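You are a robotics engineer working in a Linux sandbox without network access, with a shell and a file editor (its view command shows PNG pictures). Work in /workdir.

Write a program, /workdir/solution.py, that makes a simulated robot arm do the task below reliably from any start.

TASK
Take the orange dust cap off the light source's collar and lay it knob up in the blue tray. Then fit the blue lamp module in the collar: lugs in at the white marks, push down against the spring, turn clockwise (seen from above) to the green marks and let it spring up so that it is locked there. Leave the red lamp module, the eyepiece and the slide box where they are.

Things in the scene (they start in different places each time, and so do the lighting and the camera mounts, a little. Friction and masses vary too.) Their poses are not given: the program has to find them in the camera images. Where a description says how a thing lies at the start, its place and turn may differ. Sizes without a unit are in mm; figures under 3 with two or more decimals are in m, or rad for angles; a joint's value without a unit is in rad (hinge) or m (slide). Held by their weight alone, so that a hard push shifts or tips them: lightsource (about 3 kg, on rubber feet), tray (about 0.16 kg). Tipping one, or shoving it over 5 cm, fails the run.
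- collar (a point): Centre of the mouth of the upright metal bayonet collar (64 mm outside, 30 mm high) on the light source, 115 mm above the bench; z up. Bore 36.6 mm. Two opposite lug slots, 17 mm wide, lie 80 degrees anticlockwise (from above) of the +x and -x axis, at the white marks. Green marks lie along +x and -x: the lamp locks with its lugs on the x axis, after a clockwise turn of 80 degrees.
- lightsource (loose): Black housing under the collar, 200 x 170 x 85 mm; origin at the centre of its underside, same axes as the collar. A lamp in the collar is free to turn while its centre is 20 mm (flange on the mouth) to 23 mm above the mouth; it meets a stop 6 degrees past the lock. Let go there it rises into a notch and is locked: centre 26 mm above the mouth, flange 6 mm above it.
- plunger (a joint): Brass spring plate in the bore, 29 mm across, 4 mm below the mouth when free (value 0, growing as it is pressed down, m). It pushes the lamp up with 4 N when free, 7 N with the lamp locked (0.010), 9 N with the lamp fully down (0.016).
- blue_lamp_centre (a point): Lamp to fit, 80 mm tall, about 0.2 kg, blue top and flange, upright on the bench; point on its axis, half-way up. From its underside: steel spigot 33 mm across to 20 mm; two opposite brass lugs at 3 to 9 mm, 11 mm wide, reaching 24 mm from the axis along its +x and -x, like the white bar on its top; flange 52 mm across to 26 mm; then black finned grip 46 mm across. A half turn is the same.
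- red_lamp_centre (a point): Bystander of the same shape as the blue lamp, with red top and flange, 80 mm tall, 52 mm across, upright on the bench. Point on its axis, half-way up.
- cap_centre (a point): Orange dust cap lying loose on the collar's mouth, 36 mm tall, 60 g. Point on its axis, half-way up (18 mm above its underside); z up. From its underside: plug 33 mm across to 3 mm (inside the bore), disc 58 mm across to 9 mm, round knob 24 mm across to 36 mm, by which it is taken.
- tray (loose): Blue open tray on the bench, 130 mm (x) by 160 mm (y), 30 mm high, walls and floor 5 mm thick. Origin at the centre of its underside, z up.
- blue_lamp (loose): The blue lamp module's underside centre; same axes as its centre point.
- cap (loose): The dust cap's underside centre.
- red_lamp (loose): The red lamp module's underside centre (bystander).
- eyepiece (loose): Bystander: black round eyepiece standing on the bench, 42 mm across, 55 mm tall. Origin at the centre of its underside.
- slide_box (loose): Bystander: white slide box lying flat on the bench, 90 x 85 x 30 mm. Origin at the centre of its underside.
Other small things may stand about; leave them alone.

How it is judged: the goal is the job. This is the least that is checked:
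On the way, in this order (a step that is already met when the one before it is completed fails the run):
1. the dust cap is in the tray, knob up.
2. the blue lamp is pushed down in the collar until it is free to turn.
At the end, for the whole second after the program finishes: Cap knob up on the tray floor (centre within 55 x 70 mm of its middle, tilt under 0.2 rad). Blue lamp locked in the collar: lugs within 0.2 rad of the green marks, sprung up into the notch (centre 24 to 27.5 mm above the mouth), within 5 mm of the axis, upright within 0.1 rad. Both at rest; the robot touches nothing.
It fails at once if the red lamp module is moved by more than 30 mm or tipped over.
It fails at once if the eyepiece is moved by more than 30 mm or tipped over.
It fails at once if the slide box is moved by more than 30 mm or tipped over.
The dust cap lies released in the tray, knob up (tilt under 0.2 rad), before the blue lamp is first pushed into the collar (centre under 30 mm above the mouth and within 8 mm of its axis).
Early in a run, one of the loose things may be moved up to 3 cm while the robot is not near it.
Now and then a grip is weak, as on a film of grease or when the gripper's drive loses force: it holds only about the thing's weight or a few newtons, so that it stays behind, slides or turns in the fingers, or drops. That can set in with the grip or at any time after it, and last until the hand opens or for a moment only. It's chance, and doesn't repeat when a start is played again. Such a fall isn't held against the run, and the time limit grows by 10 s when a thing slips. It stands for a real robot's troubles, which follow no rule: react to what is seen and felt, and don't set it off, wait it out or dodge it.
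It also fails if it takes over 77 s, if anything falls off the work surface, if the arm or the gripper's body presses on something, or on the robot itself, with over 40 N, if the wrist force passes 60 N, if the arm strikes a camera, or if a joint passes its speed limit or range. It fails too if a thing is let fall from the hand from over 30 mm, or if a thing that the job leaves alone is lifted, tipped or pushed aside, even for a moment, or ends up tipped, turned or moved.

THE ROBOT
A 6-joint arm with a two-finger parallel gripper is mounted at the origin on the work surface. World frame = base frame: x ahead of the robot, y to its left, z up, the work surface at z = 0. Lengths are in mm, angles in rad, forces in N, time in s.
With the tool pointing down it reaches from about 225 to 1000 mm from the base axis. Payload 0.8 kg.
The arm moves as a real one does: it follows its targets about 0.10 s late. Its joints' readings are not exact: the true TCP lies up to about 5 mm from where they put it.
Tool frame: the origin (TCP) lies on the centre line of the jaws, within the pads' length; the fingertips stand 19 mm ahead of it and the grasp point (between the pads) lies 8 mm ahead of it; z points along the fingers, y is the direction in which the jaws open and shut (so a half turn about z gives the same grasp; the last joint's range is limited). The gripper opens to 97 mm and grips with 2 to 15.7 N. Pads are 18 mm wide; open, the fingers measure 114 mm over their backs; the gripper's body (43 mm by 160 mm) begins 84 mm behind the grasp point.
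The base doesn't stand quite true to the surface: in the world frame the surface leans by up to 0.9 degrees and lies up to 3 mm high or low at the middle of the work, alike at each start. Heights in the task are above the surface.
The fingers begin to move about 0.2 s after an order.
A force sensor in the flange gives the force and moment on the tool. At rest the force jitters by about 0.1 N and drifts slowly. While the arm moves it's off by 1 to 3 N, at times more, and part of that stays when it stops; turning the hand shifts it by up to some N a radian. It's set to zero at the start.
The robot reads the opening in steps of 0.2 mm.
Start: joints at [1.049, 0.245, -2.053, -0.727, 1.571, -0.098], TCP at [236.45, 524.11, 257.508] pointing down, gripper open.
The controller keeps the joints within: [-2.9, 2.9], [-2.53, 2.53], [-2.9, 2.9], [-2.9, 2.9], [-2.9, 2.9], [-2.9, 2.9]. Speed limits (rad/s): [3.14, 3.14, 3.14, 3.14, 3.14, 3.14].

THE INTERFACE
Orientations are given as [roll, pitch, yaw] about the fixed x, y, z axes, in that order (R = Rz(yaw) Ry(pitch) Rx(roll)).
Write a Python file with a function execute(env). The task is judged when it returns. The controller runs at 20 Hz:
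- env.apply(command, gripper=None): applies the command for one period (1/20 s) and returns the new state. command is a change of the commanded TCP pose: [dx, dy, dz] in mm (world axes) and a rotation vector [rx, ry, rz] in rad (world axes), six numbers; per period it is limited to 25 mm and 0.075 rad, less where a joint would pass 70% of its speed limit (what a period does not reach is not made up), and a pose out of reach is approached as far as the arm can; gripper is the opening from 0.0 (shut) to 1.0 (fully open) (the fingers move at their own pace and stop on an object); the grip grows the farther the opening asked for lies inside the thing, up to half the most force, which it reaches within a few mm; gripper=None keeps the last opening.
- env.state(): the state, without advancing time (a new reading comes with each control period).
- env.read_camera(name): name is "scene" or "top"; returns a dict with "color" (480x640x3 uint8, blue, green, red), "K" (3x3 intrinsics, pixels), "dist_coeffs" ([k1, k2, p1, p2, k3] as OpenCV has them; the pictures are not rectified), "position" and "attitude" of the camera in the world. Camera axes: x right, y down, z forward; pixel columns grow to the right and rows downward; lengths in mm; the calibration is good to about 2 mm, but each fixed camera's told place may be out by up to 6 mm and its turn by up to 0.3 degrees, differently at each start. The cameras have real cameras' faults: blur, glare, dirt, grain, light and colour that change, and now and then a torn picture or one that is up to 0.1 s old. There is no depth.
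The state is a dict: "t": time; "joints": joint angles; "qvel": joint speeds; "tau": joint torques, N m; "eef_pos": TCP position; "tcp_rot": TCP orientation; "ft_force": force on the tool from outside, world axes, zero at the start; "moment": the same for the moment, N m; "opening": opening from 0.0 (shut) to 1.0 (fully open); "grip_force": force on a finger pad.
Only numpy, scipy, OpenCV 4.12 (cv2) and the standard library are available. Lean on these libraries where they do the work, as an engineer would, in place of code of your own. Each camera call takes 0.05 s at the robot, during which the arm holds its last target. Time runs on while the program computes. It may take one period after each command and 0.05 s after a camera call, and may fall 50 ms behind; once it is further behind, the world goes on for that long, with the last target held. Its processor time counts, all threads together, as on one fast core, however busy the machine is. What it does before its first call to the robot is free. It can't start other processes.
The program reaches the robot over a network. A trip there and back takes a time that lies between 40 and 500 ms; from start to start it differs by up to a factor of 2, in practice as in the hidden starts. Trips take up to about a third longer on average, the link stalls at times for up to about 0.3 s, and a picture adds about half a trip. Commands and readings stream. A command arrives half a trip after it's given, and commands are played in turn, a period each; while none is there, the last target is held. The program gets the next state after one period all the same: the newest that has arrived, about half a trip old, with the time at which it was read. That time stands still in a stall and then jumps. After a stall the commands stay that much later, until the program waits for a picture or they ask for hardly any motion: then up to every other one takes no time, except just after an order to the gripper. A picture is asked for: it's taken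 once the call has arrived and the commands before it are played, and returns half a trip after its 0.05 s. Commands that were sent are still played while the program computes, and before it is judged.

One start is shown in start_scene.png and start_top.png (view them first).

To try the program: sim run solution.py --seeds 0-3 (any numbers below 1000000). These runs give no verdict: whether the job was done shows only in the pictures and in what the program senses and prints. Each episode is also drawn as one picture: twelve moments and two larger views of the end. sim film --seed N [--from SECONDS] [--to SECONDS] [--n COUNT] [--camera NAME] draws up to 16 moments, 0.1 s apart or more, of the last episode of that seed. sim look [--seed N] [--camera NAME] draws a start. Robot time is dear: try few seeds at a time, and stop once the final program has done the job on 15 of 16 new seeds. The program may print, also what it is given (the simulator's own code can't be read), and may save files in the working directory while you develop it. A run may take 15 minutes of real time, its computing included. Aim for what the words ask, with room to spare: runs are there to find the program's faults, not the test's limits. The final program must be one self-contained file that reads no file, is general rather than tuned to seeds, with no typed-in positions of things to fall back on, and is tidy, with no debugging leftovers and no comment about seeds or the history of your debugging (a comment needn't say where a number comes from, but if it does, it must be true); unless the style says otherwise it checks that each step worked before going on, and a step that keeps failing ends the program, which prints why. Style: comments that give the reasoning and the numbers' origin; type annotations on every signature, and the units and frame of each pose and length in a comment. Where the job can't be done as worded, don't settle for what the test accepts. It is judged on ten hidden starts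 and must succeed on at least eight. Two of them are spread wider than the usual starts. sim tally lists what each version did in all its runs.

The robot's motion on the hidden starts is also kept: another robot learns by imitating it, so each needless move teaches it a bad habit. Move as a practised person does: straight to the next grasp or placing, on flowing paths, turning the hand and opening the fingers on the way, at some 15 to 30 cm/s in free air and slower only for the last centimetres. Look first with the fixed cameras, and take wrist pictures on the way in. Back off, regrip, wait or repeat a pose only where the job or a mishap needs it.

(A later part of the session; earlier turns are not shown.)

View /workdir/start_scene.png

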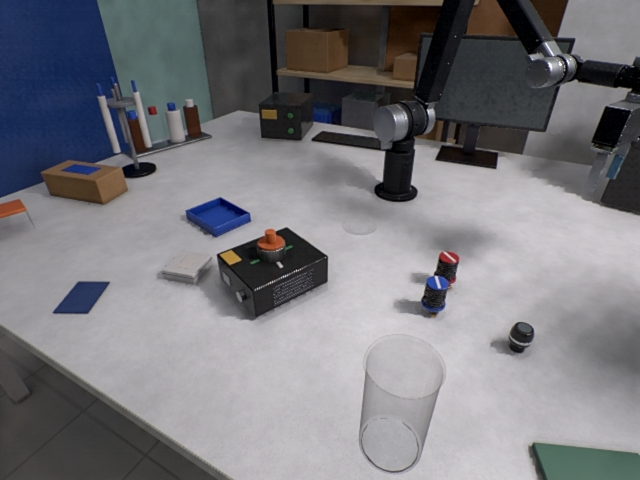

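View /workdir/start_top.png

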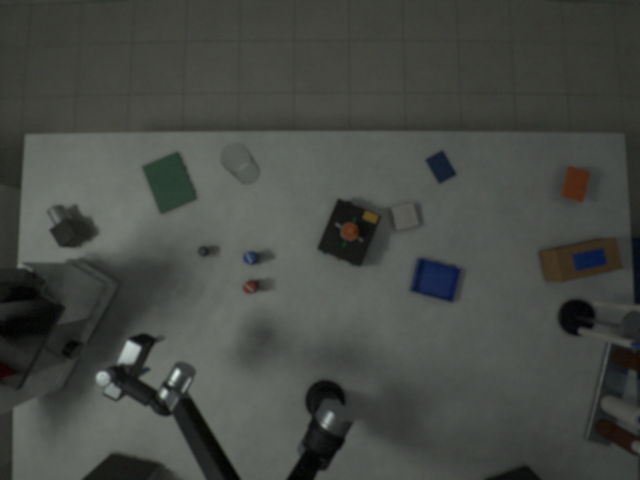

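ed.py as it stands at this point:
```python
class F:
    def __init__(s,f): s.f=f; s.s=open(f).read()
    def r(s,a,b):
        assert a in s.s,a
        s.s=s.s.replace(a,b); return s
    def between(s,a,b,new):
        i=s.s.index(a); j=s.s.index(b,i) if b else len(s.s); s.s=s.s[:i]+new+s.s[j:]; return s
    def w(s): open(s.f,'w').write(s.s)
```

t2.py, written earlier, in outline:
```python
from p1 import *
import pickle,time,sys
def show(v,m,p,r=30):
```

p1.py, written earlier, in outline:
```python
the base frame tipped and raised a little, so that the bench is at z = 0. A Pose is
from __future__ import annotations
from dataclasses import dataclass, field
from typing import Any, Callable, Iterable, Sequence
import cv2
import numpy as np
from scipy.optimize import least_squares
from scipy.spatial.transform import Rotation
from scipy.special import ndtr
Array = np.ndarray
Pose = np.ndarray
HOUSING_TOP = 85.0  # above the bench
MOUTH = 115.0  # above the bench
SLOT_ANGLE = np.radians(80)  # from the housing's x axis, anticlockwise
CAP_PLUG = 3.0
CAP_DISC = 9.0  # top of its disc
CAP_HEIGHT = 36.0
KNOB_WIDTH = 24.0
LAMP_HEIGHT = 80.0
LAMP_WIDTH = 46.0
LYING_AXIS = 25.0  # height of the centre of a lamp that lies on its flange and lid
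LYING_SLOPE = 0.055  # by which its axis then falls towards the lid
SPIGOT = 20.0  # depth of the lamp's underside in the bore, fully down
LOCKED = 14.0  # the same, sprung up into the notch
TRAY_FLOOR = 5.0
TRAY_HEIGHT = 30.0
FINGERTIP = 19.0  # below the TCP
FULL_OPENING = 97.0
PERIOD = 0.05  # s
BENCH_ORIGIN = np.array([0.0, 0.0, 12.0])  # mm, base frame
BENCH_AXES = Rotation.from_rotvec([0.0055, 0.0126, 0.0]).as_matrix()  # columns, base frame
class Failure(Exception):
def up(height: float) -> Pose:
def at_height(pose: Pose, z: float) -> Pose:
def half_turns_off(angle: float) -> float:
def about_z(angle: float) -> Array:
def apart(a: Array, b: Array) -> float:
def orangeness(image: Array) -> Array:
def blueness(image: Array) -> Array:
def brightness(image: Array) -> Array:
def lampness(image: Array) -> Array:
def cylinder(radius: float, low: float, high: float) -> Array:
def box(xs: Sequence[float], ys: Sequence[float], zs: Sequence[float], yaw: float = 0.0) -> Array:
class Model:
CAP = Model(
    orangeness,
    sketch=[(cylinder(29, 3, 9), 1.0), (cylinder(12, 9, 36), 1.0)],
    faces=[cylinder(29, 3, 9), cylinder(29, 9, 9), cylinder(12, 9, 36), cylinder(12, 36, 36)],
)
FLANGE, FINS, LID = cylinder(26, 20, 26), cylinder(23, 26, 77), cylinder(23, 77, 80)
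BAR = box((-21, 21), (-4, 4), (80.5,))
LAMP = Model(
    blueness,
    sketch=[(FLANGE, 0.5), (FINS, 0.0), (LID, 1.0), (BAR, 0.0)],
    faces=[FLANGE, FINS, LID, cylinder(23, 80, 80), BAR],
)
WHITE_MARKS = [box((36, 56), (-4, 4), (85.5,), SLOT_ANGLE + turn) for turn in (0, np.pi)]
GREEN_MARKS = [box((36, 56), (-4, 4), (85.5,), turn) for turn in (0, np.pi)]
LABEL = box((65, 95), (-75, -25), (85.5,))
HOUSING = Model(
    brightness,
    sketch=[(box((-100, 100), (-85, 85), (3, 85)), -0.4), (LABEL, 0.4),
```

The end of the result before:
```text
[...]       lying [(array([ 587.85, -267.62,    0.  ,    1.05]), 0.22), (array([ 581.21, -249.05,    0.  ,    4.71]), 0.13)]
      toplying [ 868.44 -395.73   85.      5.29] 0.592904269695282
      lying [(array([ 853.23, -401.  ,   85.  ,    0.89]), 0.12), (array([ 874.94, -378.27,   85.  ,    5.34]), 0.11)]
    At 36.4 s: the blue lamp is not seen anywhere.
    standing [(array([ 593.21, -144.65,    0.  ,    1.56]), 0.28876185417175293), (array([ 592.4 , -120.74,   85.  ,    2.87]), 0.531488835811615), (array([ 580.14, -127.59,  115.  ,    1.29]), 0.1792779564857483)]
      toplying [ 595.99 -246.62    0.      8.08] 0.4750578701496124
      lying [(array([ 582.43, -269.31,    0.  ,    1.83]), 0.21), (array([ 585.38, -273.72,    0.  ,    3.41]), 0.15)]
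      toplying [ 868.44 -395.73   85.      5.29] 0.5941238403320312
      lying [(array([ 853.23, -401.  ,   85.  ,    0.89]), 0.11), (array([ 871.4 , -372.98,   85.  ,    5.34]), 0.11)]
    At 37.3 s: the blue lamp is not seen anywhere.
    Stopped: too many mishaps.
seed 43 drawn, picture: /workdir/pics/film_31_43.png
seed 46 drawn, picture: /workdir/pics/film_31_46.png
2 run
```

```bash
cd /workdir; sim film --seed 46 --from 22 --to 34 --n 12; python3 - <<'E'
import pickle,cv2,numpy as np
R=[]
for f in('g_43','g_46'):
    I=pickle.load(open(f'data/{f}.pkl','rb'))['im']
    R.append(np.hstack([[i[1]['color'] for i in I if i[0]==n][-1][170:320,220:420] for n in('scene','top')]))
cv2.imwrite('a.png',cv2.resize(np.vstack(R),None,fx=4,fy=4,interpolation=cv2.INTER_CUBIC))
E
cp $(ls -t pics/part*46.png|head -1) b.png
```

View /workdir/a.png

View /workdir/b.png

```text
picture: /workdir/pics/part_1_46.png
```

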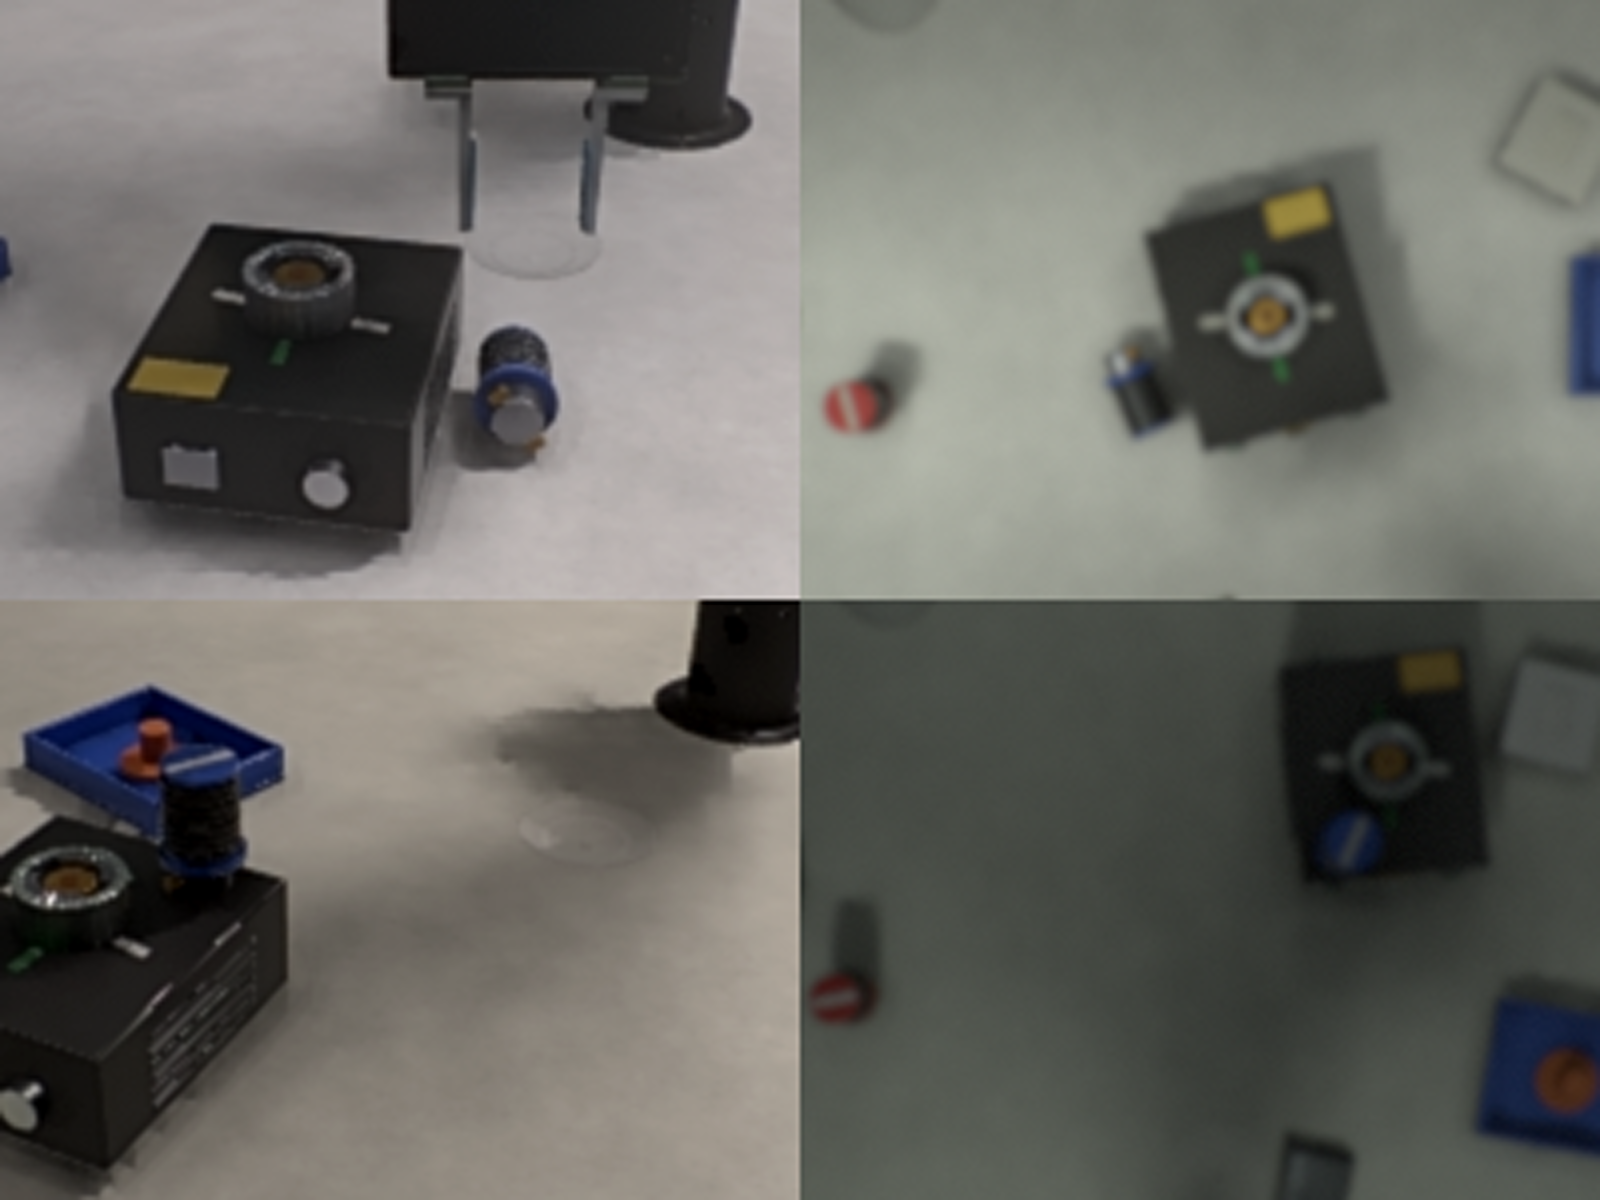

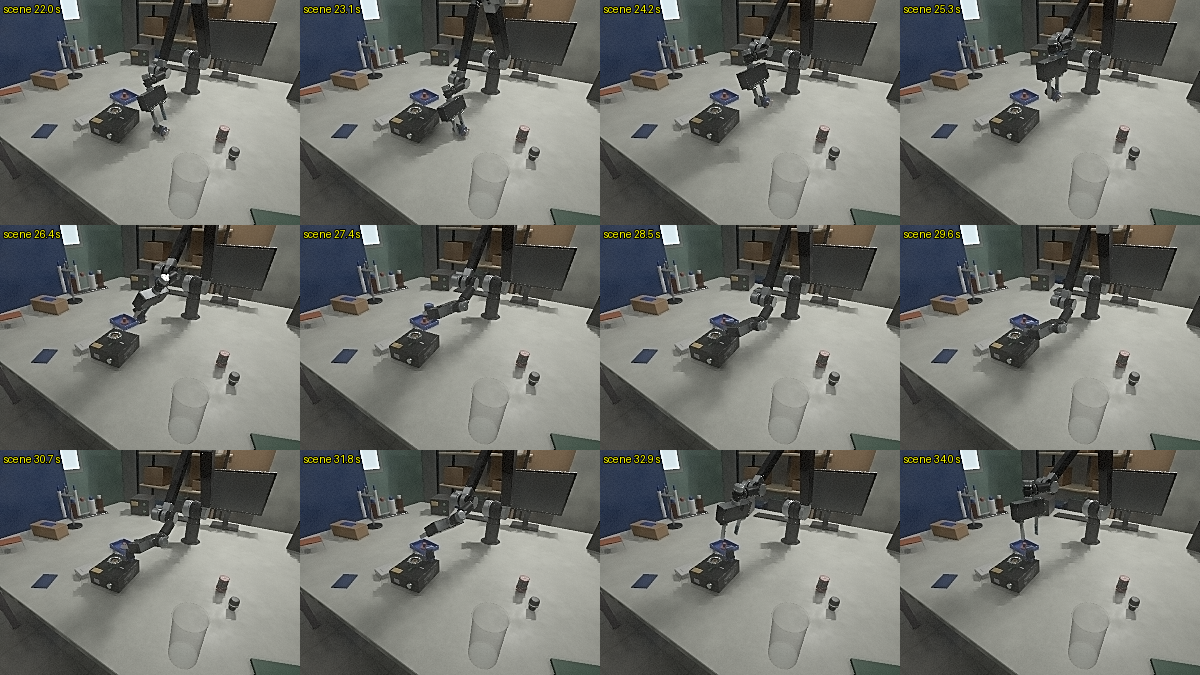

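```bash
cd /workdir; cp p1.py p1_old.py; python3 - <<'E'
from ed import F
f=F('p1.py')
f.r("def lampness(",'''def blue_and_light(image: Array) -> Array:
    """Two channels: by blue alone, the lamp's lid would merge with the tray behind it."""
    return np.dstack([blueness(image), 0.5 * np.minimum(image[..., 2], 1.1)])


def lampness(''')
f.r('''    blueness,
    sketch=[(FLANGE, 0.5), (FINS, 0.0), (LID, 1.0), (BAR, 0.0)],''','''    blue_and_light,
    sketch=[(FLANGE, (0.5, -0.5)), (FINS, (0.0, -0.6)), (LID, (1.0, -0.6)), (BAR, (0.0, 0.3))],''')
f.r("    sketch: list[tuple[Array, float]]  # pieces with their rough tone in that channel","    sketch: list[tuple[Array, Tone]]  # pieces with their rough tone in that channel")
f.r("Pose = np.ndarray\n","Pose = np.ndarray\nTone = float | tuple[float, float]  # one value a channel, less the bench's\n")
f.r("            canvas = np.zeros(3 * size[::-1], np.float32)  # three times as fine, for soft edges\n","            # Drawn three times as fine, for soft edges.\n            canvas = np.zeros((*(3 * size[::-1]), *picture.shape[2:]), np.float32)\n").w()
f=F('p3.py')
f.r("""        arm.move((at_height(grasp, level - CLEAR), BRISK), lean""","""        if np.all(np.abs((grasp - self.housing)[:3] @ about_z(self.housing[3]))[:2] < (145, 130)):
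            sideways = about_z(yaw)[:, 1]  # the finger on the housing's side keeps close to the lamp
            grasp[:3] += 6 * sideways * np.sign(sideways @ (grasp - self.housing)[:3])
        arm.move((at_height(grasp, level - CLEAR), BRISK), lean""").w()
E
cat > t9.py <<'E'
from t2 import *
import p1_old,glob
for f in sorted(glob.glob('data/[bcdfg]_*.pkl')):
  I=pickle.load(open(f,'rb'))['im'];out=[]
  T=View(I[0][1],1.2)
  for M in (p1_old.LAMP,LAMP):
    r=sorted((T.search(M,b-up(80),12,np.arange(0,np.pi,.26)) for b in T.blobs(p1_old.LAMP,80,(25,95))),key=lambda m:-m[1]);out.append([round(x[1],2) for x in r[:2]])
  S=[i for i in I if i[0]=='scene']
  for j in (2,3,-1):
    n,c,s,k=S[j];v=View(c,.5);g=np.append((s['eef_pos']-BENCH_ORIGIN)@BENCH_AXES,s['tcp_rot'][2])
    g=at_height(g,{2:0,3:g[2]-49,-1:101}[j])
    if 'g_46' in f and j==-1: g=np.array([589,-121,85,0.])
    if j==3: g[3]=g[3]+1.1
    a=[v.search(M,g,35,np.arange(-1.5,1.6,.26)) for M in ((p1_old.held_lamp(-1.1),held_lamp(-1.1)) if j==3 else (p1_old.LAMP,LAMP))]
    out.append('%.2f %.2f d%.0f %.2f'%(a[0][1],a[1][1],apart(a[0][0],a[1][0]),a[0][0][3]-a[1][0][3]))
  print(f,out)
E
python3 t9.py
cat > t10.py <<'E'
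import pickle,sys
from p1 import *
np.set_printoptions(precision=1,suppress=True,linewidth=200)
for f in sys.argv[1:]:
    d=pickle.load(open(f,'rb'));L=d['log'];k=[i[3] for i in d['im'] if i[0]=='scene' and abs(i[2]['opening']*97-46)<2]
    if not k: continue
    S=[l[2] for l in L[k[0]:k[0]+50]];P=np.array([(s['eef_pos']-BENCH_ORIGIN)@BENCH_AXES for s in S]);M=np.array([s['moment'] for s in S]);M-=M[0];Fs=np.c_[-M[:,1],M[:,0]]/.23
    z=P[:,2]-49.5-115;a=np.argmax(z<1);m=(z<0)&(z>-14)
    if m.any(): print(f,'entry side F',Fs[(z<0)&(z>-5)].mean(0),'mean',Fs[m].mean(0),'max',np.linalg.norm(Fs[m],axis=1).max().round(1),'moved',(P[m][-1]-P[a])[:2])
E
python3 t10.py data/[bcd]_*.pkl data/f_45.pkl
```

```text
data/b_1.pkl [[0.95], [0.93], '0.82 0.67 d0 0.00', '0.83 0.57 d0 0.00', '0.84 0.72 d0 0.00']
data/b_2.pkl [[0.92, 0.52], [0.87, 0.3], '0.75 0.70 d0 0.00', '0.67 0.54 d0 0.00', '0.83 0.74 d4 0.00']
data/b_3.pkl [[0.88, 0.54], [0.84, 0.29], '0.86 0.79 d0 0.00', '0.77 0.65 d0 0.00', '0.87 0.76 d0 0.00']
data/b_4.pkl [[0.94], [0.93], '0.87 0.54 d0 0.00', '0.72 0.37 d4 0.00', '0.87 0.71 d0 0.00']
data/c_1.pkl [[0.95], [0.93], '0.82 0.67 d0 0.00', '0.84 0.56 d2 0.00', '0.84 0.71 d3 0.00']
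data/c_11.pkl [[0.9], [0.87], '0.87 0.82 d0 0.00', '0.73 0.43 d0 0.00', '0.87 0.64 d0 0.00']
data/c_24.pkl [[0.94, 0.55], [0.88, 0.3], '0.84 0.73 d3 0.00', '0.75 0.59 d0 0.00', '0.87 0.73 d0 0.00']
data/c_28.pkl [[0.96, 0.57], [0.93, 0.33], '0.87 0.82 d0 0.00', '0.68 0.53 d0 0.00', '0.83 0.74 d0 0.00']
data/c_30.pkl [[0.92, 0.16], [0.91, 0.17], '0.84 0.72 d4 0.00', '0.80 0.48 d0 0.00', '0.90 0.76 d0 0.00']
data/c_35.pkl [[0.96], [0.93], '0.90 0.63 d0 0.00', '0.77 0.31 d5 0.26', '0.57 0.28 d9 0.26']
data/d_35.pkl [[0.96], [0.93], '0.87 0.61 d2 0.00', '0.68 0.33 d0 0.00', '0.87 0.66 d0 0.00']
data/f_41.pkl [[0.95], [0.92], '0.87 0.83 d0 0.00', '0.25 0.19 d67 0.26', '0.33 0.16 d89 -0.78']
data/f_42.pkl [[0.96, 0.54], [0.94, 0.34], '0.29 0.25 d52 -0.78', '0.49 0.37 d0 0.00', '0.19 0.15 d81 -0.26']
data/f_43.pkl [[0.91], [0.9], '0.89 0.84 d0 0.00', '0.32 0.28 d54 -2.60', '0.30 0.16 d55 -0.26']
data/f_44.pkl [[0.93, 0.57], [0.89, 0.3], '0.89 0.80 d0 0.00', '0.36 0.36 d2 -0.26', '0.86 0.74 d0 0.00']
data/f_45.pkl [[0.95], [0.91], '0.88 0.82 d0 0.00', '0.78 0.56 d0 0.00', '0.86 0.73 d0 0.00']
data/g_43.pkl [[0.91], [0.9], '0.89 0.83 d0 0.00', '0.35 0.27 d54 -0.26', '0.30 0.24 d11 -0.26']
data/g_46.pkl [[0.95, 0.65], [0.91, 0.21], '0.87 0.69 d0 0.00', '0.32 0.19 d2 0.00', '0.52 0.41 d0 0.00']
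data/b_1.pkl entry side F [ 0.2 -0.2] mean [ 0.1 -0. ] max 1.0 moved [ 0.5 -0.1]
data/b_2.pkl entry side F [-0.3 -0.2] mean [ 0.1 -0.7] max 1.7 moved [0.  0.8]
data/b_3.pkl entry side F [-0.2  0.2] mean [-0.2  0.2] max 0.6 moved [ 0.9 -0.3]
data/b_4.pkl entry side F [-0.5  2.8] mean [0.8 2.9] max 5.3 moved [1.2 0.4]
data/c_1.pkl entry side F [-0.1 -0.1] mean [-0.1 -0. ] max 0.6 moved [ 0.5 -0.1]
data/c_11.pkl entry side F [-0.3  1.9] mean [0.3 0.8] max 2.7 moved [-1.  2.]
data/c_24.pkl entry side F [0.  1.3] mean [0.2 2. ] max 2.5 moved [0.6 0.1]
data/c_28.pkl entry side F [-0.4 -0.1] mean [-0.5 -0.1] max 0.8 moved [0.8 0. ]
data/c_30.pkl entry side F [-0.3  0.5] mean [0.  0.3] max 1.1 moved [ 0.4 -0.2]
data/c_35.pkl entry side F [0.6 0.6] mean [0.6 0.6] max 2.7 moved [ 3.8 -0.3]
data/d_35.pkl entry side F [0.  0.3] mean [-0.2  0.1] max 0.9 moved [ 0.7 -0.1]
data/f_45.pkl entry side F [-0.   0.3] mean [0.1 0.1] max 0.6 moved [ 0.6 -0.2]
```

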